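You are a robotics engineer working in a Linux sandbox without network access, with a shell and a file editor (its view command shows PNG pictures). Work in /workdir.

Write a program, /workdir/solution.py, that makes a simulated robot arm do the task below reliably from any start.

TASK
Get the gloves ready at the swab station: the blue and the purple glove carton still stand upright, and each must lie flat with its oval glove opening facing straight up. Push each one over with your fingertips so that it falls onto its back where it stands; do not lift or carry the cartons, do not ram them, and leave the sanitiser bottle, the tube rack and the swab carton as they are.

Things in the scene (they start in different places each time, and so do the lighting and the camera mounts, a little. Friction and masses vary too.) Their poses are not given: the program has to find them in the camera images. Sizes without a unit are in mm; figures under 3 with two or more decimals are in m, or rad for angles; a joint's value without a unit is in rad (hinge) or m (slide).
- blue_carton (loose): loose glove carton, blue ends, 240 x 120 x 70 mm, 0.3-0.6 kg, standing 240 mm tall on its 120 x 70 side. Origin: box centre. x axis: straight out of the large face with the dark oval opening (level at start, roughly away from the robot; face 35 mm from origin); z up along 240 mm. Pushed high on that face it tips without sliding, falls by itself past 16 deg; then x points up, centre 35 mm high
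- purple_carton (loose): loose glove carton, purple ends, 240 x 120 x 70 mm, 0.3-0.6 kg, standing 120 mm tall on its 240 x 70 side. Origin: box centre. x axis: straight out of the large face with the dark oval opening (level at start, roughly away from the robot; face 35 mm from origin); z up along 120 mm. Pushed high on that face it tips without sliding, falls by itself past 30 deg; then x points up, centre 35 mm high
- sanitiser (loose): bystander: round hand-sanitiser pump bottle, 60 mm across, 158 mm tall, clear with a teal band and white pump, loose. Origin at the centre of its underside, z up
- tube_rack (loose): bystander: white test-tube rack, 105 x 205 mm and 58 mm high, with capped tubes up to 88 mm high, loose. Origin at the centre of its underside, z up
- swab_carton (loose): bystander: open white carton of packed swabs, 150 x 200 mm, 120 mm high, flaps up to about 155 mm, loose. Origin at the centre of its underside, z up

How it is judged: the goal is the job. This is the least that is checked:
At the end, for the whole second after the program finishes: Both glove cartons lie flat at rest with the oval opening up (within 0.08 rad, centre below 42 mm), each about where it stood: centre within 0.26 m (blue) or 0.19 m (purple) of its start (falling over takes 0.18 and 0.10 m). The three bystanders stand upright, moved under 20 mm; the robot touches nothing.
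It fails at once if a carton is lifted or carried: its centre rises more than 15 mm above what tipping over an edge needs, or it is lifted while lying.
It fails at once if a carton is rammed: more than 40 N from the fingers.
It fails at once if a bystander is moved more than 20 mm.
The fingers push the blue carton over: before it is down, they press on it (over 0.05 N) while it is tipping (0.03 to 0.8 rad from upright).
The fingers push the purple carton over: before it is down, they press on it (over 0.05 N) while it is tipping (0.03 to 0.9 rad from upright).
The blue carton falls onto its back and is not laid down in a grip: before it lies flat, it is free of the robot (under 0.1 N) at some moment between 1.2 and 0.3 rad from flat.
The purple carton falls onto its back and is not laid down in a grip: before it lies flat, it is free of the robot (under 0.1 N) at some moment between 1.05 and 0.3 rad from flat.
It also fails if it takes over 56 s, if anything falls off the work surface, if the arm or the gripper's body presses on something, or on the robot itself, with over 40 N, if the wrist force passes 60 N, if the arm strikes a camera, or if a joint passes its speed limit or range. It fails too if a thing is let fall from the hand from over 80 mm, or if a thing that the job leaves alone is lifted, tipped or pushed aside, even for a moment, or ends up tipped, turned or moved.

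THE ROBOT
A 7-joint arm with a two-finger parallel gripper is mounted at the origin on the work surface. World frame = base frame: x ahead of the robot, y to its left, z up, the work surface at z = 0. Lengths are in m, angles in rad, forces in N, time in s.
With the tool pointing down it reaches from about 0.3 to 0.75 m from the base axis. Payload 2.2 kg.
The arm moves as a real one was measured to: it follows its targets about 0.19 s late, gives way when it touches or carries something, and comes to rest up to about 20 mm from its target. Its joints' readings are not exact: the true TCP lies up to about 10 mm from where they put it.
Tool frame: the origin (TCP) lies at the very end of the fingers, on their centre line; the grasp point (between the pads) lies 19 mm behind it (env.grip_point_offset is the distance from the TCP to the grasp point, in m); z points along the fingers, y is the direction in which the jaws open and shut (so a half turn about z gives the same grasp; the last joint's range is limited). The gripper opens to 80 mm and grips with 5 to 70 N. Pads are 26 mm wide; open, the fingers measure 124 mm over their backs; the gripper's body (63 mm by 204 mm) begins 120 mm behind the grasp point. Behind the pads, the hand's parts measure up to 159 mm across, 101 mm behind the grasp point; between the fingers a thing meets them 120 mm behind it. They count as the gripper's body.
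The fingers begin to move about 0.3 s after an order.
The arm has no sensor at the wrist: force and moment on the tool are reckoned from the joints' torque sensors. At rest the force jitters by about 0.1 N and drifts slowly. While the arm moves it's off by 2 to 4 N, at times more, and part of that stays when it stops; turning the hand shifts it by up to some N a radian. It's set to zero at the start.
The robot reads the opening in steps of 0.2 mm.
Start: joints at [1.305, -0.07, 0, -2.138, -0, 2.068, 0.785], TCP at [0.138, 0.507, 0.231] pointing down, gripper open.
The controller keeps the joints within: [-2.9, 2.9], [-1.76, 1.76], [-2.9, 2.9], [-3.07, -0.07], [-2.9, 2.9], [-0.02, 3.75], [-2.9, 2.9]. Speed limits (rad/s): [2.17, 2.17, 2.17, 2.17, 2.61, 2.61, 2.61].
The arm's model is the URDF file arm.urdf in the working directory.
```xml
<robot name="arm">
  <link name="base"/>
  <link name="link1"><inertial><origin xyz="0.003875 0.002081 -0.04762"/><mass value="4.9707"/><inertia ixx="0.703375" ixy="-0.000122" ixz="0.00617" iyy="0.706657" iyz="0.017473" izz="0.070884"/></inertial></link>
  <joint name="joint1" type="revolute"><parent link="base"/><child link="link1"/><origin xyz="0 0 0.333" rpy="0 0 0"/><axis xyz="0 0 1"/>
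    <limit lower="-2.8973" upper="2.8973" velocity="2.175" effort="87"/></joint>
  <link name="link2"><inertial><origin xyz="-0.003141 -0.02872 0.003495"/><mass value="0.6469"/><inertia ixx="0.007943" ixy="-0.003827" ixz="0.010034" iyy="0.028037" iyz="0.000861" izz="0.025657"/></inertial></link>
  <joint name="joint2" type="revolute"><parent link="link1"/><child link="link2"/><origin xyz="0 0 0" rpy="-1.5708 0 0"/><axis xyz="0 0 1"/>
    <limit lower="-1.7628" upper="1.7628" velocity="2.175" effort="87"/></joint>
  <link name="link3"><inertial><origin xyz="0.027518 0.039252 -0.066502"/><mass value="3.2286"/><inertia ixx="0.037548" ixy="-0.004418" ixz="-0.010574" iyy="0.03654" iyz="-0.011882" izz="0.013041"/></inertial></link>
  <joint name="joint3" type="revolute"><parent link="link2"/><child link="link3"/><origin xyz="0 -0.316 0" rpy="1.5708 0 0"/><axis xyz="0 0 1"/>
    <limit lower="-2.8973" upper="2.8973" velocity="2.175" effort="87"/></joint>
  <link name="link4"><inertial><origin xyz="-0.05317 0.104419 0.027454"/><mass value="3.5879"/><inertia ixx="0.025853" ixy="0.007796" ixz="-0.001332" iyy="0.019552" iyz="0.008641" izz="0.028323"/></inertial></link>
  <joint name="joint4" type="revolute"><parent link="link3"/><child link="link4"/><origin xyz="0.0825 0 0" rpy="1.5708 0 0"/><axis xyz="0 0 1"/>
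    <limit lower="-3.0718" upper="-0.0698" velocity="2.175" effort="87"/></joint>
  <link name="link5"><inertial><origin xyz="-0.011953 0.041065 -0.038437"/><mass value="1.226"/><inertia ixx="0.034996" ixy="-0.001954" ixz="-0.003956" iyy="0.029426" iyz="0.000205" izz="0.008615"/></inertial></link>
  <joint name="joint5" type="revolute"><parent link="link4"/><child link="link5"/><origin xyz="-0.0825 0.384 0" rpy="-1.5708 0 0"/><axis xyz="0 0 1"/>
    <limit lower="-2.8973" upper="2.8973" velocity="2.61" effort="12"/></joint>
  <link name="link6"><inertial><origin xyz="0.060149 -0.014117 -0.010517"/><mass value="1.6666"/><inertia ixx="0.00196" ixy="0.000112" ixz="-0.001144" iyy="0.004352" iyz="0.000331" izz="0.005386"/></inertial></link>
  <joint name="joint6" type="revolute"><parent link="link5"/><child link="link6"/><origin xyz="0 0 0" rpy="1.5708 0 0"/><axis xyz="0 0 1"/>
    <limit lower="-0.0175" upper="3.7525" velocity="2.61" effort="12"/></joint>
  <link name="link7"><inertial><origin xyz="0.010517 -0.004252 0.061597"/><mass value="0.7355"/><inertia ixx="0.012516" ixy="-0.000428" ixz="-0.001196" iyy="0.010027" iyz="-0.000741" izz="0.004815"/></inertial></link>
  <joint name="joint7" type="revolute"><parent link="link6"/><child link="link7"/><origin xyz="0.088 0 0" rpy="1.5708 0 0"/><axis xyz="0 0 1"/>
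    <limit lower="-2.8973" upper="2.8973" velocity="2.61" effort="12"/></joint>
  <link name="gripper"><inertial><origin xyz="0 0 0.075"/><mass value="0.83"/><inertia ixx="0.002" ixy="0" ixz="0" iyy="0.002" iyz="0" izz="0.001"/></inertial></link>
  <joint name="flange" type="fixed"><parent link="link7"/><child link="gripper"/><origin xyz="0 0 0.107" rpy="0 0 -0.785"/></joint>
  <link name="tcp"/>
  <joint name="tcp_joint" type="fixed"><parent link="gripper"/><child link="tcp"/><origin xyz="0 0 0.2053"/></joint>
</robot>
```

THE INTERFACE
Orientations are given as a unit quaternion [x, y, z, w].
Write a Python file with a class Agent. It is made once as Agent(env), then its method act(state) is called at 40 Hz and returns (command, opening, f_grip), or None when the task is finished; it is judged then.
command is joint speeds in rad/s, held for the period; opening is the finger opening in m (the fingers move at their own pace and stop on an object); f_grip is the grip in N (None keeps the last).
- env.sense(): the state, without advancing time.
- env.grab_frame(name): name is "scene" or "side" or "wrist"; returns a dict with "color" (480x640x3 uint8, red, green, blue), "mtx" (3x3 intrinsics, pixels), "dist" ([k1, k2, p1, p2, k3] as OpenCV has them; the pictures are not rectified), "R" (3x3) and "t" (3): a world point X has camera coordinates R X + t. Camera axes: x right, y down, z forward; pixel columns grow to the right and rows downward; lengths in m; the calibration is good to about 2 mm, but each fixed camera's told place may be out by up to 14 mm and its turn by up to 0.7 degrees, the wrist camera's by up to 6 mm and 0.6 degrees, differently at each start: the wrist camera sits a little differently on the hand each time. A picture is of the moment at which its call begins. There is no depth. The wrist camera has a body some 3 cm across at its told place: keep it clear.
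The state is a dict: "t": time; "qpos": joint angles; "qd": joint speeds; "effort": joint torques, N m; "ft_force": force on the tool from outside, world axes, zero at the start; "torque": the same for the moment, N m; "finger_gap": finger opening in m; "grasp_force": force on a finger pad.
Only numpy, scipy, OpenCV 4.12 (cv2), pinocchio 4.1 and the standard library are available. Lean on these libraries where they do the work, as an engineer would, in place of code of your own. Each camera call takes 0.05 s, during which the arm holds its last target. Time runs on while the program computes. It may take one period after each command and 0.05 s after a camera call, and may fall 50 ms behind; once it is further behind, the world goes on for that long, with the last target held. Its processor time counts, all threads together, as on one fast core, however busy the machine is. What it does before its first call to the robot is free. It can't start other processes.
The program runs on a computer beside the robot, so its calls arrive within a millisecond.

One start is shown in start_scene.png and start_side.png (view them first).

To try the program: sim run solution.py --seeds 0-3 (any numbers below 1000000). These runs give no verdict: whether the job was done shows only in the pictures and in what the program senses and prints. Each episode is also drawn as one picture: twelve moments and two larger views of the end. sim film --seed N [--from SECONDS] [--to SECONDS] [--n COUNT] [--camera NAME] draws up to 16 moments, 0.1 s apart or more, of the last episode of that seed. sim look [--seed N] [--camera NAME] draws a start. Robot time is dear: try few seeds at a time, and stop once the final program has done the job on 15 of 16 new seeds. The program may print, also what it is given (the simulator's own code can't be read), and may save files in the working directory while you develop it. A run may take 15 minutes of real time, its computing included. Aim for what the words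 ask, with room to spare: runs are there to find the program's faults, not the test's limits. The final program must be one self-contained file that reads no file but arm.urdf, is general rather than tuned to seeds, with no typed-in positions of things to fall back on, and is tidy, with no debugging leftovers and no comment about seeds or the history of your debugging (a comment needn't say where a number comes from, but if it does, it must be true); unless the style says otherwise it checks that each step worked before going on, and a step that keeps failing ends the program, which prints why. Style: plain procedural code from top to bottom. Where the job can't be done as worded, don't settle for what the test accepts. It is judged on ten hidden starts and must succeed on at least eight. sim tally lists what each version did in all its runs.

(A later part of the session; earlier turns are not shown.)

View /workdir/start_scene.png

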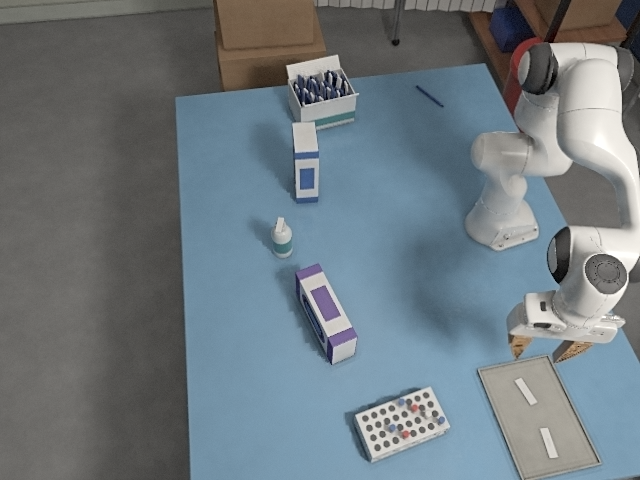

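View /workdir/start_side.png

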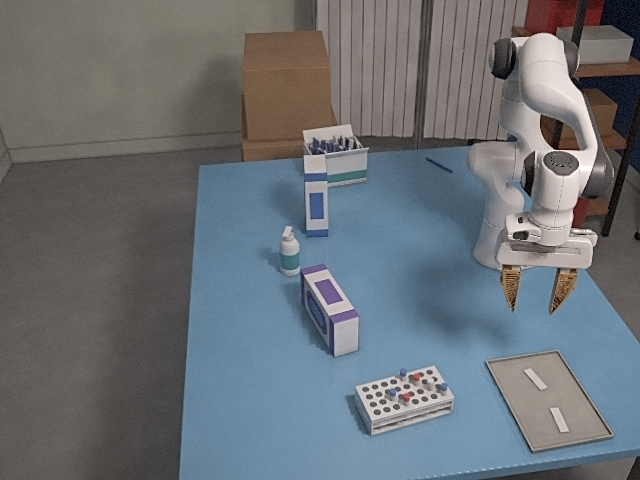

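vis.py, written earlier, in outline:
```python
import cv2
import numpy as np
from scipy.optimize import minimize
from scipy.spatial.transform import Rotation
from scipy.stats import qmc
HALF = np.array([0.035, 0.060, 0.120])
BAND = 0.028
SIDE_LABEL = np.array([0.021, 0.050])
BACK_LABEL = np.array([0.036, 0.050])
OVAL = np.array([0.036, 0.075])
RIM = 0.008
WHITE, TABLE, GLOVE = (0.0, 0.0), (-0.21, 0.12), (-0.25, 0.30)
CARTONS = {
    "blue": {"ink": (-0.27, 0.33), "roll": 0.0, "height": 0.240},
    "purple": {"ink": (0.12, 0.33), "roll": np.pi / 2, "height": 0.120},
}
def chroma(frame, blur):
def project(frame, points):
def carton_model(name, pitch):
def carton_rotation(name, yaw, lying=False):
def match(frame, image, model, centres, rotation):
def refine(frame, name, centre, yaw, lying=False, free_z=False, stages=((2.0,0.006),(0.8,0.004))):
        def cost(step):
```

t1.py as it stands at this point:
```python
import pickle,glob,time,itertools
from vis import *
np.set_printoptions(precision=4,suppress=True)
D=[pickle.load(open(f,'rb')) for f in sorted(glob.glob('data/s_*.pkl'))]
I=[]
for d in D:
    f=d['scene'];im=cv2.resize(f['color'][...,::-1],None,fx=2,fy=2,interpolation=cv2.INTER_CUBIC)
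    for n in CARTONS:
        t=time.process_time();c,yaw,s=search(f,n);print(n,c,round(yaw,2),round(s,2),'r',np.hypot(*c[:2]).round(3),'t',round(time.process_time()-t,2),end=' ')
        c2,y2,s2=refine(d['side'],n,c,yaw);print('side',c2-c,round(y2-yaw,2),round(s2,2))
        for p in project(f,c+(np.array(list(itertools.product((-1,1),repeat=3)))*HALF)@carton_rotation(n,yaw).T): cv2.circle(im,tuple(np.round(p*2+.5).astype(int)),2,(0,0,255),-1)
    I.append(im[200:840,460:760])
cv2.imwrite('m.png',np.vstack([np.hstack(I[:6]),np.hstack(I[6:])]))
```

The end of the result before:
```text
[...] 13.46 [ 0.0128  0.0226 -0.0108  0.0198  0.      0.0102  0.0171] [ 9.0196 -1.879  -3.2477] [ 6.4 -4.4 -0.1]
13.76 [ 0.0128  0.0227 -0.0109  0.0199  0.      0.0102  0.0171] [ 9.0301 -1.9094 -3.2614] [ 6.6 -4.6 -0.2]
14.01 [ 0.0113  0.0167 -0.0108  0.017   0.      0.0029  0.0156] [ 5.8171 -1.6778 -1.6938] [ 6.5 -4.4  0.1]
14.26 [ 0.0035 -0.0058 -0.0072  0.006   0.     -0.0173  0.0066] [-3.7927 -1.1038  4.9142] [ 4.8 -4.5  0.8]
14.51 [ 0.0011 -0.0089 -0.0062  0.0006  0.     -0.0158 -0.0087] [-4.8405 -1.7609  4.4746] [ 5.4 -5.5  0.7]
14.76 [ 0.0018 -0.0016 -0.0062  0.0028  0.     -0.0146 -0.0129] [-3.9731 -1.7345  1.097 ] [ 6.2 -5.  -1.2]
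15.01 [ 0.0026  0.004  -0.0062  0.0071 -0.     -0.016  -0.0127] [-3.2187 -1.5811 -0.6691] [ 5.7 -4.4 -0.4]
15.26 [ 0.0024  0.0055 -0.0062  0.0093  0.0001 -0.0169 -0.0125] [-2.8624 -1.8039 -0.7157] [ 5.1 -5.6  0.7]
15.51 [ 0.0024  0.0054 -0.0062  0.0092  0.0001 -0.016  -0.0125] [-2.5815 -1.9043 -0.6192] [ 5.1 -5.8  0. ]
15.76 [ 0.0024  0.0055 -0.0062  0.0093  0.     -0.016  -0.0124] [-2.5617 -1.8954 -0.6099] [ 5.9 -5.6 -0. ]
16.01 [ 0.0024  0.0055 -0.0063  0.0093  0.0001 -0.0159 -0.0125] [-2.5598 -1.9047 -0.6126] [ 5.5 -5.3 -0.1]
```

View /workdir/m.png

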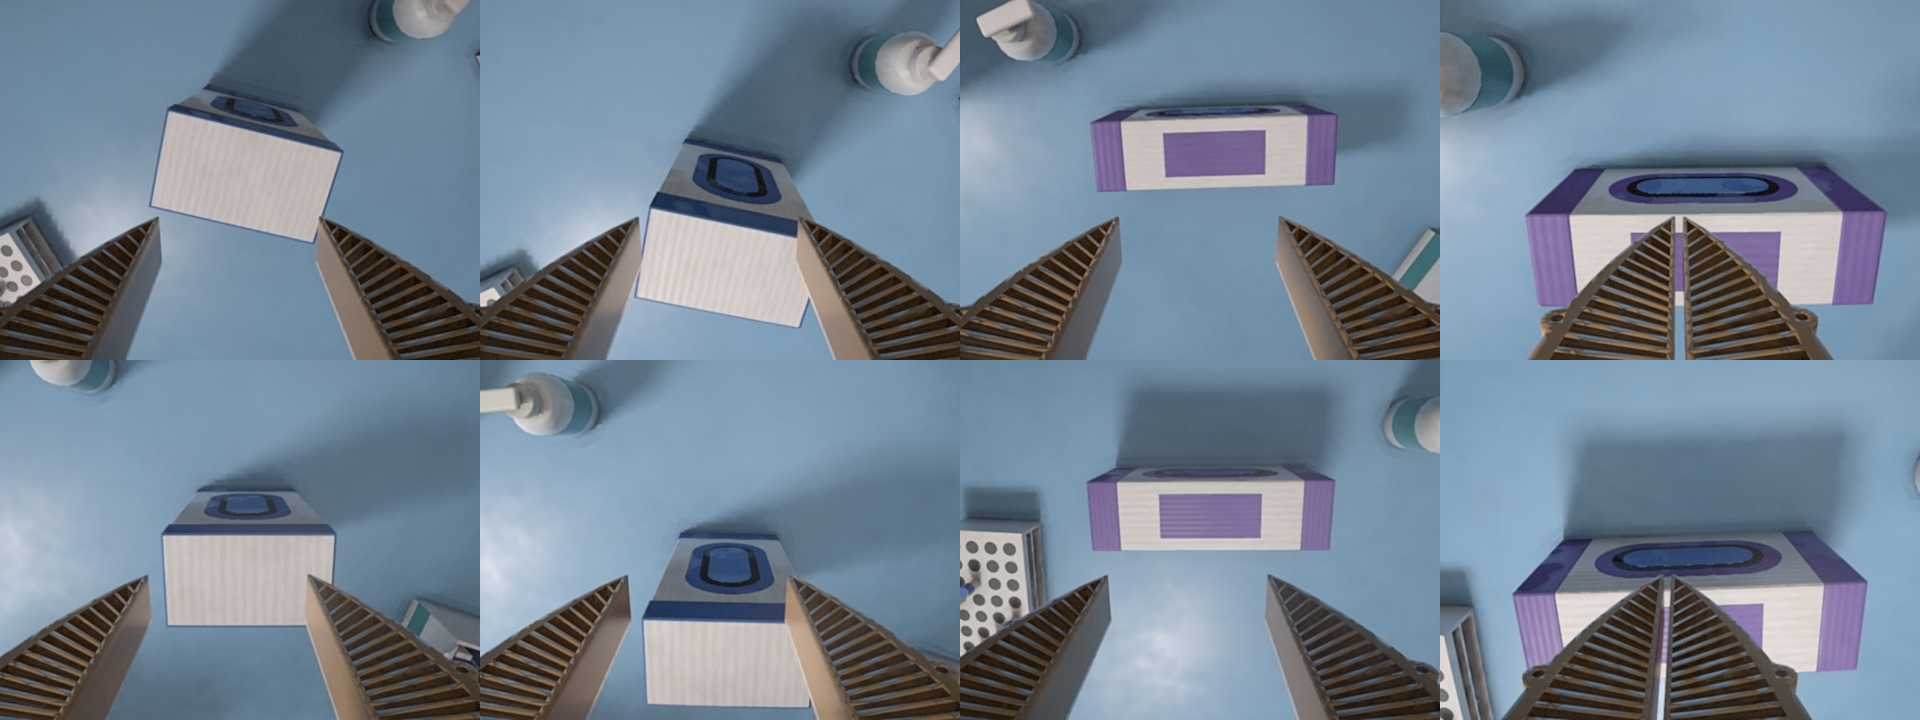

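```bash
cd /workdir; cat > t3.py <<'E'
import pickle,glob
from vis import *
np.set_printoptions(precision=4,suppress=True)
rows=[]
for f in sorted(glob.glob('data/h_*')):
    L,fr=pickle.load(open(f,'rb'));row=[]
    for k,(n,c,yaw,w) in enumerate(fr):
        if k%2==0: c2,y2,s=refine(w,n,c,yaw,free_z=True,stages=((8,.006),(3,.004),(1.2,.002)));print(n,c2-c,y2-yaw,s)
        R=carton_rotation(n,y2);a,b=np.meshgrid(np.arange(-70,70,.5)/1000,np.arange(-130,130,.5)/1000)
        if k==2: P=np.dstack([a,a*0+.06,b])
        elif k==0: continue
        else: P=np.dstack([a*0+.035,a,b])
        im=cv2.remap(w['color'],project(w,c2+P@R.T).astype(np.float32),None,cv2.INTER_LINEAR)
        l=np.log(im.astype(float)+8);ch=np.dstack([l[...,0]-l[...,1],l[...,2]-l[...,1]])
        print(k,[ch[y-3:y+3,x-3:x+3].mean((0,1)).round(2) for x,y in((140,260),(140,50),(140,90),(140,125))],'table',chroma(w,5)[60,320])
        im=im[...,::-1].copy()
        for y in range(0,520,20): im[y,:8 if (y-260)%100 else 18]=(0,0,255)
        for x in range(0,280,20): im[:8,x]=(0,0,255)
        row.append(im)
    rows.append(np.hstack(row))
cv2.imwrite('m.png',np.hstack(rows))
E
python3 t3.py
```

View /workdir/m.png

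```text
blue [ 0.0055 -0.0075  0.0006] -0.22824944565434552 0.7301559121125762
1 [array([-0.32,  0.36]), array([-0.12,  0.18]), array([-0.19,  0.31]), array([-0.27,  0.35])] table [-0.213   0.1458]
purple [ 0.0123 -0.0202  0.0033] 0.016449229357134054 0.8937951494226692
2 [array([0.17, 0.37]), array([0.15, 0.33]), array([ 0.03, -0.01]), array([ 0.04, -0.01])] table [-0.205   0.1445]
3 [array([-0.34,  0.36]), array([0.1 , 0.57]), array([-0.1 ,  0.09]), array([0.08, 0.58])] table [-0.2036  0.1429]
blue [-0.0187 -0.0206 -0.0022] -0.017074458676190674 0.7082552506914352
1 [array([-0.37,  0.42]), array([-0.31,  0.37]), array([-0.19,  0.23]), array([-0.23,  0.31])] table [-0.1949  0.1364]
purple [-0.0015 -0.0112  0.003 ] 0.01636852206175178 0.8674556176501943
2 [array([0.13, 0.32]), array([0.15, 0.34]), array([ 0.03, -0.01]), array([ 0.03, -0.01])] table [-0.2094  0.1507]
3 [array([-0.33,  0.41]), array([-0.13,  0.37]), array([-0.12,  0.1 ]), array([-0.05,  0.47])] table [-0.1982  0.137 ]
```

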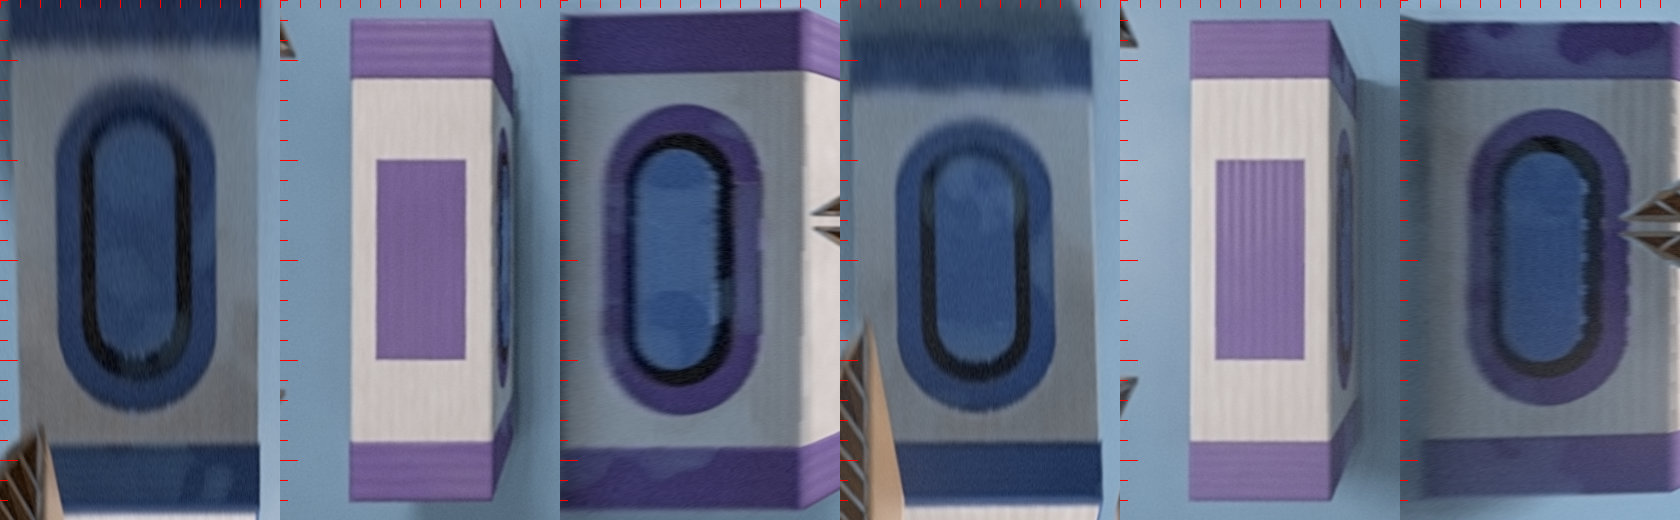

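```bash
cd /workdir; cat > solution.py <<'E'
"""Push the two glove cartons over onto their backs.

The scene camera finds each carton roughly and the wrist camera measures it from above.
The fingertips then push high on the face with the opening, along the arc on which the
carton tips, until it falls by itself. A second wrist picture confirms that it lies opening up.
"""
from collections import deque

import cv2
import numpy as np
import pinocchio as pin
from scipy.optimize import least_squares
from scipy.spatial.transform import Rotation

# Carton frame: x out of the opening, y along the 120 mm edge, z along the 240 mm edge.
HALF = np.array([0.035, 0.060, 0.120])
WHITE, TABLE, GLOVE, DARK = (198, 193, 193), (112, 140, 161), (60, 88, 132), (20, 23, 28)
CARTONS = {  # the tall one first, so that it is out of the way when the hand goes low
    "blue": {"ink": (61, 85, 125), "roll": 0.0, "height": 0.240, "push_height": 0.210},
    "purple": {"ink": (118, 100, 145), "roll": np.pi / 2, "height": 0.120, "push_height": 0.098},
}
SUPERSAMPLE = 3
MIN_MATCH = 0.7  # least correlation between a picture and the drawn carton

DT = 0.025
LAG_STEPS = 8  # periods by which the arm trails its targets
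TRIM_GAIN = 2.5  # 1/s, integral feedback on the TCP position
TRIM_LIMIT = 0.03
MAX_JOINT_SPEED = 1.6
MAX_FORCE_RISE = 18.0  # a guarded move stops at this change in force
TRAVEL_SPEED, APPROACH_SPEED, PUSH_SPEED = 0.25, 0.09, 0.04  # mean speeds
TRAVEL_HEIGHT = 0.32
LOOK_HEIGHT = 0.25  # lowest TCP height for a wrist picture
OPEN, SHUT, GRIP = 0.08, 0.006, 10.0
FINGER_HALF_WIDTH = 0.013
STANDOFF = 0.025  # gap between fingers and carton on the way down
OVERTIP = 0.3  # angle by which the push goes on past the balance point
ATTEMPTS = 3
LAST_PUSH_TIME = 44.0  # a push begun later could not be finished and checked in time

MODEL = pin.buildModelFromUrdf("arm.urdf")
DATA = MODEL.createData()
TCP = MODEL.getFrameId("tcp")


class StepFailed(Exception):
    """A step did not work; the message says why."""


# ---------------------------------------------------------------- vision

def rectangle(half_width, low, high):
    return np.array([[-half_width, low], [half_width, low], [half_width, high], [-half_width, high]])


def oval(radius):
    angle = np.linspace(0, np.pi, 10)
    cap = np.column_stack([radius * np.cos(angle), 0.035 + radius * np.sin(angle)])
    return np.vstack([cap, -cap])


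def carton_faces(ink):
    """The six faces as (axis, sign, printed patches); a patch is (outline, colour)."""
    faces = []
    for axis in range(3):
        width, length = np.delete(HALF, axis)
        for sign in (1, -1):
            patches = [(rectangle(width, -length, length), WHITE)]
            if axis != 2:
                patches.append((rectangle(width, length - 0.029, length), ink))
                patches.append((rectangle(width, -length, 0.029 - length), ink))
            if axis == 1:
                patches.append((rectangle(0.022, -0.05, 0.05), ink))
            if axis == 0 and sign < 0:
                patches.append((rectangle(0.035, -0.06, 0.06), ink))
            if axis == 0 and sign > 0:
                patches += [(oval(0.040), ink), (oval(0.027), DARK), (oval(0.020), GLOVE)]
            faces.append((axis, sign, [(np.insert(outline, axis, sign * HALF[axis], axis=1), colour)
                                       for outline, colour in patches]))
    return faces


FACES = {name: carton_faces(carton["ink"]) for name, carton in CARTONS.items()}
CORNERS = HALF * [[x, y, z] for x in (1, -1) for y in (1, -1) for z in (1, -1)]


def chroma(rgb):
    """Log colour ratios red/green and blue/green, which hardly change with light and shade."""
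    light = cv2.log(cv2.GaussianBlur(rgb.astype(np.float32), (0, 0), 1.0) + 8.0)
    return light[..., ::2] - light[..., 1:2]


def make_view(frame, shrink=1):
    """An undistorted colour-ratio picture with its pinhole camera."""
    rgb = cv2.undistort(frame["color"], frame["mtx"], frame["dist"])
    rgb = cv2.resize(rgb, None, fx=1 / shrink, fy=1 / shrink, interpolation=cv2.INTER_AREA)
    mtx = np.array(frame["mtx"], float)
    mtx[:2] /= shrink
    mtx[:2, 2] += 0.5 / shrink - 0.5
    return {"image": chroma(rgb), "to_pixels": mtx @ frame["R"], "eye": -frame["R"].T @ frame["t"]}


def project(view, points):
    pixels = (points - view["eye"]) @ view["to_pixels"].T
    return pixels[..., :2] / pixels[..., 2:]


def point_at_height(view, pixel, height):
    ray = np.linalg.solve(view["to_pixels"], np.append(pixel, 1.0))
    return view["eye"] + ray * (height - view["eye"][2]) / ray[2]


def carton_rotation(name, yaw, lying):
    pitch = -np.pi / 2 if lying else 0.0
    return Rotation.from_euler("ZYX", [yaw, pitch, CARTONS[name]["roll"]]).as_matrix()


def window(view, name, pose, lying, margin):
    """Pixel bounds (low, high) around a carton at pose [x, y, z, yaw], cut to the picture."""
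    pixels = project(view, pose[:3] + CORNERS @ carton_rotation(name, pose[3], lying).T)
    bounds = [pixels.min(0) - margin, pixels.max(0) + margin]
    return np.clip(bounds, 0, view["image"].shape[1::-1]).astype(int)


def crop(view, low, high):
    return view["image"][low[1]:high[1], low[0]:high[0]]


def render(view, name, pose, lying, low, high):
    """How that part of the picture would look with the carton on a bare table."""
    rotation = carton_rotation(name, pose[3], lying)
    eye = (view["eye"] - pose[:3]) @ rotation
    width, height = (high - low).tolist()
    canvas = np.tile(np.uint8(TABLE), (height * SUPERSAMPLE, width * SUPERSAMPLE, 1))
    for axis, sign, patches in FACES[name]:
        if sign * eye[axis] > HALF[axis]:
            for outline, colour in patches:
                pixels = (project(view, pose[:3] + outline @ rotation.T) - low + 0.5) * SUPERSAMPLE - 0.5
                cv2.fillConvexPoly(canvas, np.round(16 * pixels).astype(np.int32), colour, shift=4)
    return chroma(cv2.resize(canvas, (width, height), interpolation=cv2.INTER_AREA))


def best_template(view, name, guesses, lying):
    """Slide a drawing of each guessed pose over the picture nearby; return the best pose, or None."""
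    best_score, best_pose = 0.0, None
    for pose in guesses:
        low, high = window(view, name, pose, lying, 4)
        if min(high - low) < 16:
            continue
        area_low, area_high = window(view, name, pose, lying, 40)
        scores = cv2.matchTemplate(crop(view, area_low, area_high),
                                   render(view, name, pose, lying, low, high), cv2.TM_CCOEFF_NORMED)
        _, score, _, corner = cv2.minMaxLoc(scores)
        if score > best_score:
            pixel = project(view, pose[:3]) + area_low + corner - low
            best_score, best_pose = score, np.append(point_at_height(view, pixel, pose[2]), pose[3])
    return best_pose


def fit_pose(view, name, pose, lying, free_height):
    """Adjust a pose until the drawing agrees with the picture; return it and the correlation."""
    low, high = window(view, name, pose, lying, 6)
    seen = crop(view, low, high)
    seen = (seen - seen.mean((0, 1))).ravel().astype(float)
    axes = np.diag([0.001, 0.001, 0.001, 0.015])[[True, True, free_height, True]]

    def drawn(step):
        image = render(view, name, pose + step @ axes, lying, low, high)
        image = (image - image.mean((0, 1))).ravel().astype(float)
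        return image / (np.linalg.norm(image) + 1e-9)

    def residual(step):
        image = drawn(step)
        return image * (image @ seen) - seen

    def jacobian(step):
        return np.column_stack([(residual(step + d) - residual(step - d)) / 2 for d in np.eye(len(axes))])

    step = least_squares(residual, np.zeros(len(axes)), jacobian, loss="soft_l1", f_scale=0.05,
                         x_scale=5.0, ftol=1e-3, max_nfev=12).x
    return pose + step @ axes, drawn(step) @ seen / (np.linalg.norm(seen) + 1e-9)


def locate(view, name, guesses, lying, free_height):
    """The carton's pose [x, y, z, yaw] near one of the guesses, or None if it is not there."""
    pose = best_template(view, name, guesses, lying)
    if pose is None:
        return None
    fitted, match = fit_pose(view, name, pose, lying, free_height)
    return fitted if match > MIN_MATCH and abs(fitted[2] - pose[2]) < 0.025 else None


def standing_guesses(name):
    """Poses all over the arm's reach, with the opening turned away from the robot."""
    return [np.array([radius * np.cos(bearing), radius * np.sin(bearing),
                      CARTONS[name]["height"] / 2, bearing + turn])
            for radius in (0.38, 0.52, 0.66)
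            for bearing in np.linspace(-1.1, 1.1, 11)
            for turn in np.linspace(-1.35, 1.35, 10)]


# ---------------------------------------------------------------- motion

def tcp_placement(q):
    pin.framesForwardKinematics(MODEL, DATA, q)
    return DATA.oMf[TCP].copy()


def solve_joints(position, yaw, q):
    """Joints for the tool pointing down; far out it leans outward to keep the elbow bent."""
    radius = np.hypot(*position[:2])
    lean = 1.5 * max(radius - 0.68, 0.0) * np.array([position[1], -position[0], 0.0]) / radius
    rotation = pin.exp3(lean) @ Rotation.from_euler("ZX", [yaw, np.pi]).as_matrix()
    for _ in range(3):
        tcp = tcp_placement(q)
        error = np.append(position - tcp.translation, pin.log3(rotation @ tcp.rotation.T))
        jacobian = pin.computeFrameJacobian(MODEL, DATA, q, TCP, pin.LOCAL_WORLD_ALIGNED)
        jacobian[:, 2] = 0.0  # joint 3 stays put, which keeps the elbow up
        q = q + jacobian.T @ np.linalg.solve(jacobian @ jacobian.T + 1e-4 * np.eye(6), error)
    return np.clip(q, MODEL.lowerPositionLimit + 0.08, MODEL.upperPositionLimit - 0.08)


def make_arm(state):
    """What the motion code remembers. Targets are TCP poses [x, y, z, yaw]."""
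    tcp = tcp_placement(state["qpos"])
    target = np.append(tcp.translation, np.arctan2(tcp.rotation[1, 0], tcp.rotation[0, 0]))
    return {"state": state, "joints": np.array(state["qpos"]), "opening": OPEN, "trim": np.zeros(3),
            "targets": deque([target] * LAG_STEPS, maxlen=LAG_STEPS)}


def servo(arm, target):
    """Command one period, trimming out the error that joint friction leaves; return that error."""
    error = arm["targets"][0][:3] - tcp_placement(arm["state"]["qpos"]).translation
    arm["trim"] = np.clip(arm["trim"] + TRIM_GAIN * DT * error, -TRIM_LIMIT, TRIM_LIMIT)
    arm["targets"].append(target)
    speeds = (solve_joints(target[:3] + arm["trim"], target[3], arm["joints"]) - arm["joints"]) / DT
    speeds /= max(1.0, np.abs(speeds).max() / MAX_JOINT_SPEED)
    arm["joints"] = arm["joints"] + speeds * DT
    arm["state"] = yield speeds, arm["opening"], GRIP
    return np.linalg.norm(error)


def move(arm, waypoints, speed, guarded=False):
    """Go smoothly through the waypoints. A guarded move stops if it meets resistance."""
    path = np.vstack([arm["targets"][-1], waypoints])
    lengths = np.linalg.norm(np.diff(path, axis=0) * [1, 1, 1, 0.2], axis=1)
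    along = np.append(0.0, np.cumsum(lengths))
    start_force = np.array(arm["state"]["ft_force"])
    for phase in np.linspace(0, np.pi, int(max(along[-1] / speed, 0.7) / DT)):
        distance = along[-1] * (1 - np.cos(phase)) / 2
        yield from servo(arm, np.array([np.interp(distance, along, column) for column in path.T]))
        if guarded and np.linalg.norm(arm["state"]["ft_force"] - start_force) > MAX_FORCE_RISE:
            raise StepFailed("the fingers met unexpected resistance")


def settle(arm, tolerance):
    """Wait until the TCP is on its target and the fingers are at their opening."""
    for step in range(int(2.5 / DT)):
        error = yield from servo(arm, arm["targets"][-1])
        fingers_ready = abs(arm["state"]["finger_gap"] - arm["opening"]) < 0.005
        if step > 1.5 * LAG_STEPS and error < tolerance and fingers_ready:
            return
    raise StepFailed(f"the hand did not settle (off by {1000 * error:.0f} mm, "
                     f"fingers {1000 * arm['state']['finger_gap']:.0f} mm apart)")


def rise(arm, height):
    """Go straight up, unless the TCP is that high already."""
    x, y, z, yaw = arm["targets"][-1]
    if z < height - 0.005:
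        yield from move(arm, [[x, y, height, yaw]], TRAVEL_SPEED / 2)


# ---------------------------------------------------------------- the job

def ahead_of(pose, distance, height):
    """The pose at that height and that far from the carton's centre on the side of its opening."""
    x, y, _, yaw = pose
    return np.array([x + distance * np.cos(yaw), y + distance * np.sin(yaw), height, yaw])


def find_standing(env, name):
    """Search the fixed cameras' pictures for the upright carton."""
    for camera in ("scene", "side", "scene"):
        pose = locate(make_view(env.grab_frame(camera)), name, standing_guesses(name), False, False)
        if pose is not None:
            return pose
    raise StepFailed(f"the {name} carton is not to be seen standing in the fixed cameras")


def look_down(env, arm, name, pose, lying):
    """Hover over the pose and measure the carton there; None if it is not seen in that posture."""
    height = max(LOOK_HEIGHT, CARTONS[name]["height"] + 0.08)
    yield from rise(arm, height)
    arm["opening"] = OPEN
    yield from move(arm, [ahead_of(pose, 0.0, height)], TRAVEL_SPEED)
    yield from settle(arm, 0.008)
    view = make_view(env.grab_frame("wrist"), shrink=2)
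    guesses = [pose + [0, 0, 0, turn] for turn in np.linspace(-0.3, 0.3, 7)]
    return locate(view, name, guesses, lying, True)


def push_over(arm, name, pose):
    """Lower the fingers beyond the carton and tip it about its rear bottom edge."""
    height, push_height = CARTONS[name]["height"], CARTONS[name]["push_height"]
    table = pose[2] - height / 2  # as the wrist camera sees it, which cancels the arm's height error
    depth = 2 * HALF[0]
    start = HALF[0] + FINGER_HALF_WIDTH + STANDOFF

    arm["opening"] = SHUT
    yield from move(arm, [ahead_of(pose, start, table + height + 0.05)], APPROACH_SPEED)
    yield from settle(arm, 0.005)
    yield from move(arm, [ahead_of(pose, start, table + push_height)], APPROACH_SPEED, guarded=True)
    yield from settle(arm, 0.003)

    # Moving with the touched point keeps finger friction from dragging the carton along the table.
    arc = [ahead_of(pose, FINGER_HALF_WIDTH - HALF[0] + depth * np.cos(tilt) - push_height * np.sin(tilt),
                    table + depth * np.sin(tilt) + push_height * np.cos(tilt))
           for tilt in np.linspace(0, np.arctan2(depth, height) + OVERTIP, 12)]
    yield from move(arm, arc, PUSH_SPEED, guarded=True)
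    yield from settle(arm, 0.008)


def lay_flat(env, arm, name, pose):
    """Measure, push and check one carton, trying again while it still stands."""
    yield from rise(arm, TRAVEL_HEIGHT)
    yield from move(arm, [ahead_of(pose, 0.0, TRAVEL_HEIGHT)], TRAVEL_SPEED)
    for _ in range(ATTEMPTS):
        try:
            measured = yield from look_down(env, arm, name, pose, lying=False)
            if measured is None:
                raise StepFailed("the wrist camera does not see it standing")
            if arm["state"]["t"] > LAST_PUSH_TIME:
                break
            pose = measured
            yield from push_over(arm, name, pose)
            fallen = ahead_of(pose, -HALF[0] - CARTONS[name]["height"] / 2, HALF[0])
            if (yield from look_down(env, arm, name, fallen, lying=True)) is None:
                raise StepFailed("it is not seen lying with its opening up")
            print(f"The {name} carton lies with its opening up.")
            return
        except StepFailed as reason:
            print(f"Trouble with the {name} carton: {reason}.")
    raise StepFailed(f"out of attempts or time for the {name} carton")


def job(env, state):
    """The whole task: yields a command each period and is sent the next state."""
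    arm = make_arm(state)
    try:
        poses = {name: find_standing(env, name) for name in CARTONS}
        for name, pose in poses.items():
            yield from lay_flat(env, arm, name, pose)
    except StepFailed as reason:
        print(f"Stopped: {reason}.")
        yield from rise(arm, TRAVEL_HEIGHT)


class Agent:
    def __init__(self, env):
        self.env = env
        self.steps = None

    def act(self, state):
        if self.steps is None:
            self.steps = job(self.env, state)
            return next(self.steps, None)
        try:
            return self.steps.send(state)
        except StopIteration:
            return None
E
cat > t1.py <<'E'
import pickle,glob,time,itertools
from solution import *
cv2.setNumThreads(1)
np.set_printoptions(precision=4,suppress=True,linewidth=200)
D=[pickle.load(open(f,'rb')) for f in sorted(glob.glob('data/s_*.pkl'))]
I=[];B=[]
def draw(im,v,n,p,lying,k):
    for x in project(v,p[:3]+CORNERS@carton_rotation(n,p[3],lying).T): cv2.circle(im,tuple(np.round((x+.5)*k-.5).astype(int)),2,(0,0,255),-1)
for d in D:
    f=d['scene'];un=cv2.undistort(f['color'],f['mtx'],f['dist'])[...,::-1];im=cv2.resize(un,None,fx=2,fy=2,interpolation=cv2.INTER_CUBIC);v=make_view(f);v2=make_view(d['side'])
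    for n in CARTONS:
        t=time.process_time();G=standing_guesses(n);p0=best_template(v,n,G,False);p,s=fit_pose(v,n,p0,False,False);print(n,p,round(s,2),'t',round(time.process_time()-t,2),end=' ')
        p2,s2=fit_pose(v2,n,best_template(v2,n,G,False),False,False);print('side',p2-p,round(s2,2),end=' ')
        far=[g for g in G if np.linalg.norm(g[:2]-p[:2])>.25];print('false',round(fit_pose(v,n,best_template(v,n,far,False),False,False)[1],2))
        draw(im,v,n,p,False,2)
        if p[3]<-.45:
            a,b=np.meshgrid(np.arange(-70,70,.5)/1000,np.arange(-130,130,.5)/1000)
            B.append(cv2.remap(np.ascontiguousarray(un),project(v,p[:3]+np.dstack([a*0-.035,a,b])@carton_rotation(n,p[3],False).T).astype(np.float32),None,cv2.INTER_CUBIC))
    I.append(im[200:840,460:760])
cv2.imwrite('m.png',np.vstack([np.hstack(I[:6]),np.hstack(I[6:])]));cv2.imwrite('b.png',np.hstack(B))
for f in sorted(glob.glob('data/h_*')):
    L,fr=pickle.load(open(f,'rb'))
    for n,c,yaw,w in fr:
        t=time.process_time();v=make_view(w,2);p0=best_template(v,n,[np.r_[c,yaw+a] for a in np.linspace(-.3,.3,7)],False);print(n,p0,fit_pose(v,n,p0,False,True),time.process_time()-t)
E
OMP_NUM_THREADS=1 python3 t1.py
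```

View /workdir/m.png

View /workdir/b.png

```text
blue [ 0.5914  0.2287  0.12   -0.39  ] 0.94 t 4.23 side [0.0116 0.0129 0.     0.0061] 0.86 false 0.42
purple [ 0.5464 -0.2499  0.06   -0.4549] 0.94 t 4.36 side [0.0129 0.0278 0.     0.0207] 0.82 false 0.45
blue [ 0.5454  0.2186  0.12   -0.4697] 0.94 t 5.14 side [0.0129 0.017  0.     0.0209] 0.84 false 0.54
purple [ 0.5658 -0.2023  0.06    0.3107] 0.91 t 5.21 side [0.0143 0.0264 0.     0.0088] 0.75 false 0.45
blue [ 0.5047  0.2424  0.12   -0.3977] 0.97 t 3.41 side [ 0.0244 -0.0001  0.      0.0158] 0.94 false 0.44
purple [ 0.5511 -0.1858  0.06   -0.6113] 0.94 t 3.53 side [ 0.0248 -0.0013  0.      0.0072] 0.84 false 0.46
blue [ 0.605   0.2282  0.12   -0.3519] 0.9 t 3.27 side [-0.0001  0.0135 -0.      0.0382] 0.75 false 0.46
purple [ 0.5422 -0.2382  0.06    0.4613] 0.93 t 3.5 side [ 0.0037  0.0196  0.     -0.0151] 0.66 false 0.43
blue [ 0.5265 -0.2289  0.12    0.4524] 0.89 t 4.82 side [-0.0163 -0.0132 -0.      0.0026] 0.75 false 0.47
purple [ 0.5516  0.2652  0.06   -0.1242] 0.98 t 5.32 side [-0.0128 -0.0067  0.     -0.0041] 0.96 false 0.44
blue [ 0.4862  0.2246  0.12   -0.4539] 0.94 t 4.21 side [ 0.0253 -0.0003  0.      0.0308] 0.86 false 0.58
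purple [ 0.4919 -0.2141  0.06   -0.5213] 0.92 t 4.93 side [0.0262 0.0012 0.     0.0195] 0.74 false 0.46
blue [ 0.4952 -0.1976  0.12   -0.2755] 0.95 t 5.15 side [ 0.0307 -0.0021  0.      0.0371] 0.85 false 0.49
purple [0.5415 0.2674 0.06   0.4456] 0.96 t 4.54 side [ 0.024  -0.0017  0.      0.0095] 0.94 false 0.46
blue [0.5328 0.2544 0.12   0.2758] 0.91 t 4.16 side [-0.0254 -0.0158 -0.      0.0173] 0.93 false 0.43
purple [ 0.6061 -0.2551  0.06   -0.1746] 0.93 t 5.35 side [-0.0275 -0.0188  0.      0.0034] 0.91 false 0.64
blue [ 0.4883 -0.2575  0.12   -0.2062] 0.92 t 4.55 side [0.0018 0.0361 0.     0.0118] 0.83 false 0.45
purple [ 0.587   0.2401  0.06   -0.629 ] 0.96 t 5.14 side [0.0009 0.0227 0.     0.005 ] 0.93 false 0.4
blue [ 0.4948 -0.2358  0.12    0.0558] 0.87 t 5.19 side [-0.0159 -0.0298  0.     -0.0428] 0.82 false 0.45
purple [ 0.4928  0.2164  0.06   -0.4728] 0.98 t 5.68 side [-0.0078 -0.0166  0.     -0.004 ] 0.94 false 0.43
blue [ 0.5682 -0.1869  0.12    0.2899] 0.93 t 5.16 side [ 0.0015  0.0324 -0.     -0.3032] 0.67 false 0.47
purple [0.5879 0.2322 0.06   0.5856] 0.9 t 5.53 side [ 0.0132  0.0246  0.     -0.0079] 0.88 false 0.42
blue [ 0.5623  0.2264  0.12   -0.1193] 0.96 t 5.4 side [-0.0157  0.0053 -0.     -0.0142] 0.94 false 0.46
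purple [ 0.6269 -0.219   0.06   -0.2223] 0.93 t 4.71 side [-0.0226  0.0007  0.      0.003 ] 0.88 false 0.47
blue [ 0.5633  0.2039  0.12   -0.4484] (array([ 0.5618,  0.2071,  0.1189, -0.473 ]), np.float64(0.8222945189738367)) 0.3091539420000231
blue [ 0.5618  0.2042  0.12   -0.4484] (array([ 0.5621,  0.205 ,  0.1248, -0.4645]), np.float64(0.7488439414261362)) 0.23281879500001423
purple [ 0.5785 -0.2259  0.06    0.3107] (array([ 0.5786, -0.2228,  0.0638,  0.3261]), np.float64(0.9753991337379265)) 0.25320473400000765
purple [ 0.5822 -0.2252  0.06    0.3107] (array([ 0.5809, -0.2208,  0.0655,  0.3333]), np.float64(0.6367136598075936)) 0.46541801899996926
blue [ 0.5026 -0.2568  0.12    0.4669] (array([ 0.5085, -0.2494,  0.1174,  0.4454]), np.float64(0.8045382239120875)) 0.3659780440000304
blue [ 0.5028 -0.2556  0.12    0.4669] (array([ 0.5115, -0.2504,  0.124 ,  0.4564]), np.float64(0.7721137585828968)) 0.3939181749999534
purple [ 0.5495  0.2516  0.06   -0.1387] (array([ 0.5497,  0.254 ,  0.063 , -0.1224]), np.float64(0.9637142726030679)) 0.23121178499997086
purple [ 0.5468  0.2543  0.06   -0.1387] (array([ 0.5472,  0.2562,  0.0639, -0.1159]), np.float64(0.5847768435415553)) 0.4276444039999774
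```

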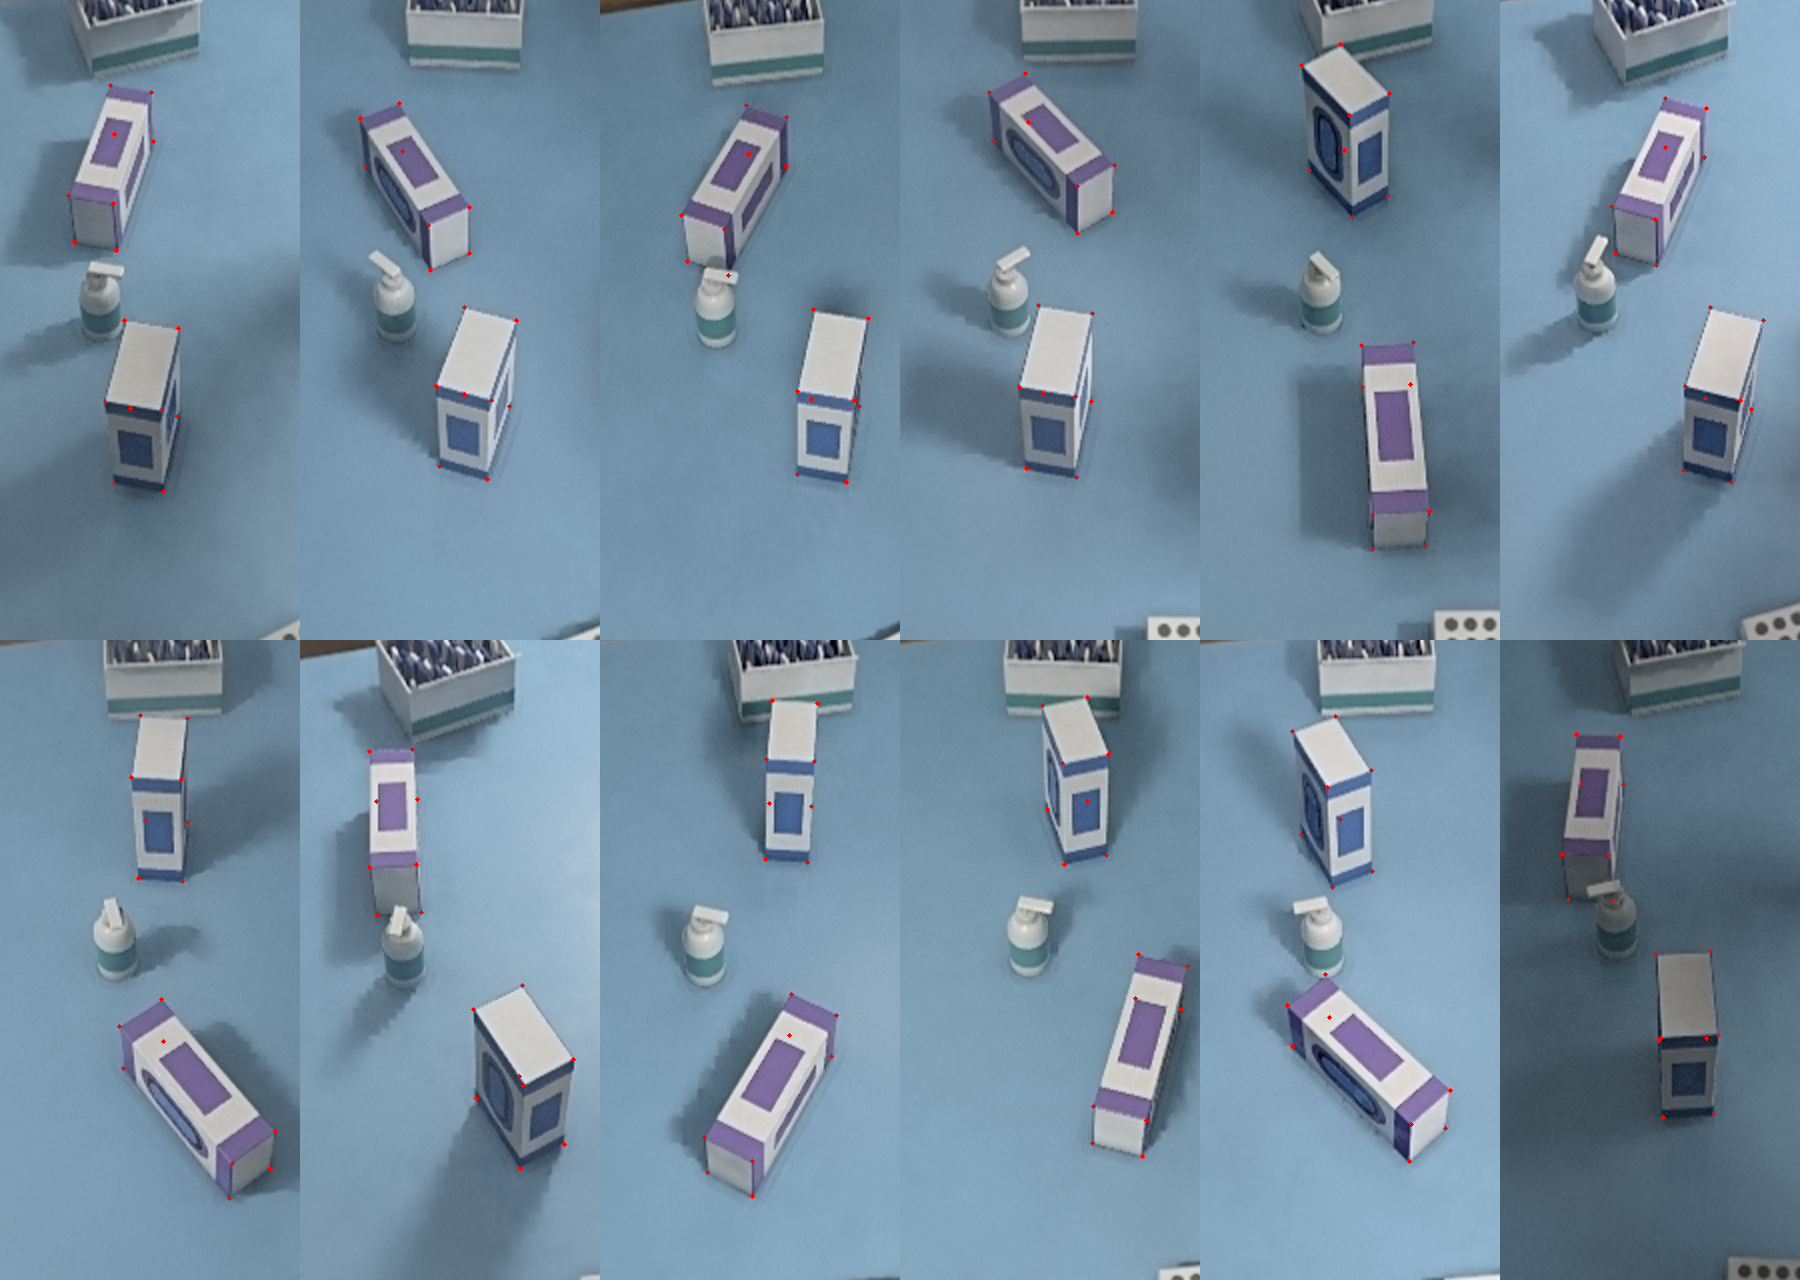

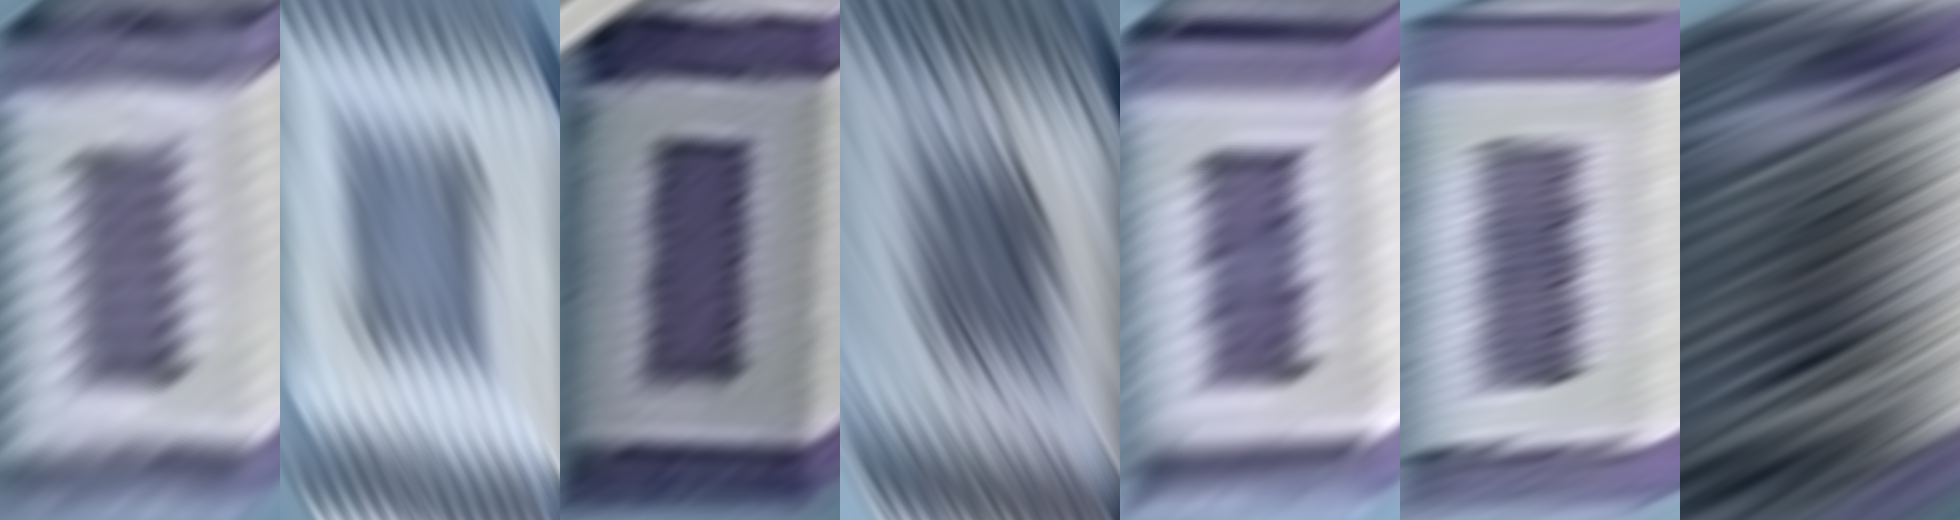

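```bash
cd /workdir; python3 - <<'E'
s=open('solution.py').read()
s=s.replace("rectangle(0.035, -0.06, 0.06)","rectangle(0.026, -0.06, 0.06)")
s=s.replace("""def make_view(frame, shrink=1):
    \"\"\"An undistorted colour-ratio picture with its pinhole camera.\"\"\"""","""def make_view(frame):
    \"\"\"An undistorted half-size colour-ratio picture with its pinhole camera.\"\"\"""")
s=s.replace("fx=1 / shrink, fy=1 / shrink","fx=0.5, fy=0.5").replace("mtx[:2] /= shrink","mtx[:2] /= 2").replace("mtx[:2, 2] += 0.5 / shrink - 0.5","mtx[:2, 2] -= 0.25").replace(', shrink=2)',')')
s=s.replace("(0, 0), 1.0)","(0, 0), 0.7)")
s=s.replace("""    canvas = np.tile(np.uint8(TABLE), (height * SUPERSAMPLE, width * SUPERSAMPLE, 1))""","""    canvas = cv2.merge([np.full((height * SUPERSAMPLE, width * SUPERSAMPLE), c, np.uint8) for c in TABLE])""")
s=s.replace("guesses, lying):\n","guesses, lying, reach):\n").replace("window(view, name, pose, lying, 40)","window(view, name, pose, lying, reach)")
s=s.replace("""over the picture nearby; return the best pose, or None.""","""up to `reach` pixels; return the best pose, or None.""")
s=s.replace("window(view, name, pose, lying, 4)","window(view, name, pose, lying, 3)").replace("window(view, name, pose, lying, 6)","window(view, name, pose, lying, 5)").replace("< 16:","< 12:")
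s=s.replace("def locate(view, name, guesses, lying, free_height)","def locate(view, name, guesses, lying, reach, free_height)").replace("pose = best_template(view, name, guesses, lying)","pose = best_template(view, name, guesses, lying, reach)")
s=s.replace("""        pose = locate(make_view(env.grab_frame(camera)), name, standing_guesses(name), False, False)""","""        view = make_view(env.grab_frame(camera))
        pose = locate(view, name, standing_guesses(name), lying=False, reach=20, free_height=False)""")
s=s.replace("locate(view, name, guesses, lying, True)","locate(view, name, guesses, lying, reach=50, free_height=True)")
s=s.replace("[ahead_of(pose, 0.0, height)]","[ahead_of(pose, LOOK_OFFSET, height)]").replace("[ahead_of(pose, 0.0, TRAVEL_HEIGHT)]","[ahead_of(pose, LOOK_OFFSET, TRAVEL_HEIGHT)]")
s=s.replace("OPEN, SHUT","LOOK_OFFSET = -0.02  # keeps the fingers out of the wrist camera's view of the carton\nOPEN, SHUT",1)
open('solution.py','w').write(s)
s=open('t1.py').read()
s=s.replace("G,False)","G,False,20)").replace("far,False)","far,False,20)").replace("7)],False)","7)],False,50)").replace("make_view(w,2)","make_view(w)").replace("False,2)","False,4)")
open('t1.py','w').write(s)
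E
OMP_NUM_THREADS=1 python3 t1.py
cat > dbg.py <<'E'
import pickle
exec(open('/workdir/solution.py').read())
LOG={'fit':[],'tr':[],'frames':[]}
_fit,_servo,_Agent=fit_pose,servo,Agent
def fit_pose(view,name,pose,lying,free):
    r=_fit(view,name,pose,lying,free);LOG['fit'].append((name,lying,free,r));print(name,'lying' if lying else 'up',np.round(r[0],4),round(r[1],2));return r
def servo(arm,target):
    st=arm['state'];LOG['tr'].append(np.r_[st['t'],arm['targets'][0],tcp_placement(st['qpos']).translation,st['ft_force'],st['qpos'],arm['trim']])
    return (yield from _servo(arm,target))
class Env:
    def __init__(s,e): s.e=e
    def grab_frame(s,n): f=s.e.grab_frame(n);LOG['frames'].append((n,f));return f
class Agent(_Agent):
    def __init__(s,env): super().__init__(Env(env))
    def act(s,st):
        r=super().act(st)
        if r is None:
            s.env.grab_frame('scene');k=int(LOG['frames'][0][1]['color'].sum());print(k);pickle.dump(LOG,open(f'/workdir/data/r_{k}.pkl','wb'))
        return r
E
```

```text
blue [ 0.5915  0.2289  0.12   -0.3839] 0.93 t 2.5 side [0.0124 0.0122 0.     0.0168] 0.84 false 0.43
purple [ 0.5464 -0.2496  0.06   -0.4523] 0.93 t 2.38 side [0.0128 0.0299 0.     0.0455] 0.78 false 0.49
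blue [ 0.5449  0.2187  0.12   -0.4822] 0.95 t 2.26 side [0.0136 0.0163 0.     0.0349] 0.8 false 0.58
purple [ 0.5657 -0.2018  0.06    0.3096] 0.91 t 2.37 side [0.0141 0.026  0.     0.0109] 0.76 false 0.48
blue [ 0.5049  0.2423  0.12   -0.389 ] 0.98 t 2.16 side [ 0.0246 -0.0002  0.      0.0095] 0.91 false 0.47
purple [ 0.5512 -0.1852  0.06   -0.6094] 0.94 t 2.12 side [ 0.0245 -0.002   0.      0.0082] 0.8 false 0.5
blue [ 0.6045  0.2278  0.12   -0.3421] 0.88 t 2.5 side [ 0.      0.0146 -0.      0.0074] 0.73 false 0.48
purple [ 0.542  -0.2382  0.06    0.4603] 0.92 t 2.44 side [ 0.0036  0.0207  0.     -0.0264] 0.63 false 0.46
blue [ 0.5271 -0.2287  0.12    0.4695] 0.85 t 2.07 side [-0.017  -0.0136 -0.     -0.0089] 0.63 false 0.46
purple [ 0.5516  0.2653  0.06   -0.1275] 0.98 t 2.03 side [-0.0129 -0.0069  0.     -0.0001] 0.94 false 0.48
blue [ 0.4865  0.2243  0.12   -0.4349] 0.94 t 2.12 side [ 0.0247 -0.0002  0.     -0.0091] 0.84 false 0.59
purple [ 0.4917 -0.2147  0.06   -0.5111] 0.9 t 2.18 side [0.0259 0.0019 0.     0.0088] 0.68 false 0.47
blue [ 0.4952 -0.1974  0.12   -0.2797] 0.93 t 2.14 side [ 0.0315 -0.0031  0.      0.0487] 0.73 false 0.54
purple [0.5415 0.2676 0.06   0.4457] 0.97 t 2.05 side [ 0.0241 -0.0016  0.      0.0104] 0.94 false 0.49
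blue [0.533  0.2543 0.12   0.2773] 0.92 t 1.95 side [-0.0263 -0.0158 -0.     -0.0012] 0.93 false 0.41
purple [ 0.6062 -0.2548  0.06   -0.1757] 0.92 t 2.46 side [-0.028  -0.02    0.     -0.0006] 0.89 false 0.47
blue [ 0.4886 -0.2579  0.12   -0.1986] 0.84 t 2.03 side [-0.0004  0.0356  0.     -0.018 ] 0.77 false 0.47
purple [ 0.5869  0.2402  0.06   -0.63  ] 0.97 t 2.3 side [0.0015 0.0236 0.     0.0033] 0.94 false 0.46
blue [ 0.4944 -0.2364  0.12    0.0409] 0.8 t 2.41 side [-0.0144 -0.0283  0.     -0.0188] 0.74 false 0.45
purple [ 0.4929  0.2166  0.06   -0.4694] 0.98 t 2.03 side [-0.0079 -0.017   0.     -0.008 ] 0.95 false 0.48
blue [ 0.5683 -0.1867  0.12    0.2929] 0.91 t 2.9 side [ 0.0006  0.0309 -0.     -0.3035] 0.56 false 0.48
purple [0.5875 0.2324 0.06   0.5816] 0.92 t 2.75 side [ 0.0134  0.0243  0.     -0.0035] 0.88 false 0.39
blue [ 0.5623  0.2264  0.12   -0.1202] 0.96 t 2.3 side [-0.0168  0.0052  0.     -0.0315] 0.91 false 0.47
purple [ 0.6268 -0.2185  0.06   -0.2122] 0.93 t 2.18 side [-0.0231 -0.0008  0.      0.0039] 0.87 false 0.5
blue [ 0.5633  0.2039  0.12   -0.4484] (array([ 0.5619,  0.2071,  0.1195, -0.4729]), np.float64(0.8188982381469059)) 0.292184820000017
blue [ 0.5618  0.2042  0.12   -0.4484] (array([ 0.5623,  0.205 ,  0.1252, -0.4651]), np.float64(0.7462292783594743)) 0.25879171700000825
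purple [ 0.5785 -0.2259  0.06    0.3107] (array([ 0.5786, -0.2229,  0.0638,  0.3261]), np.float64(0.9693379934947215)) 0.3217369470000051
purple [ 0.5822 -0.2252  0.06    0.3107] (array([ 0.581 , -0.2209,  0.0654,  0.3319]), np.float64(0.6260675842586223)) 0.4168854409999767
blue [ 0.504  -0.2561  0.12    0.4669] (array([ 0.5086, -0.2496,  0.1174,  0.4508]), np.float64(0.8120912712213052)) 0.3095392120000042
blue [ 0.5028 -0.2556  0.12    0.4669] (array([ 0.5109, -0.2506,  0.123 ,  0.4538]), np.float64(0.7734777222933052)) 0.34501543200002516
purple [ 0.5495  0.2516  0.06   -0.1387] (array([ 0.5497,  0.254 ,  0.0628, -0.1225]), np.float64(0.9543683400178269)) 0.2964580829999761
purple [ 0.5468  0.2543  0.06   -0.1387] (array([ 0.5474,  0.2561,  0.0638, -0.1173]), np.float64(0.5728552378232153)) 0.4081775989999983
```

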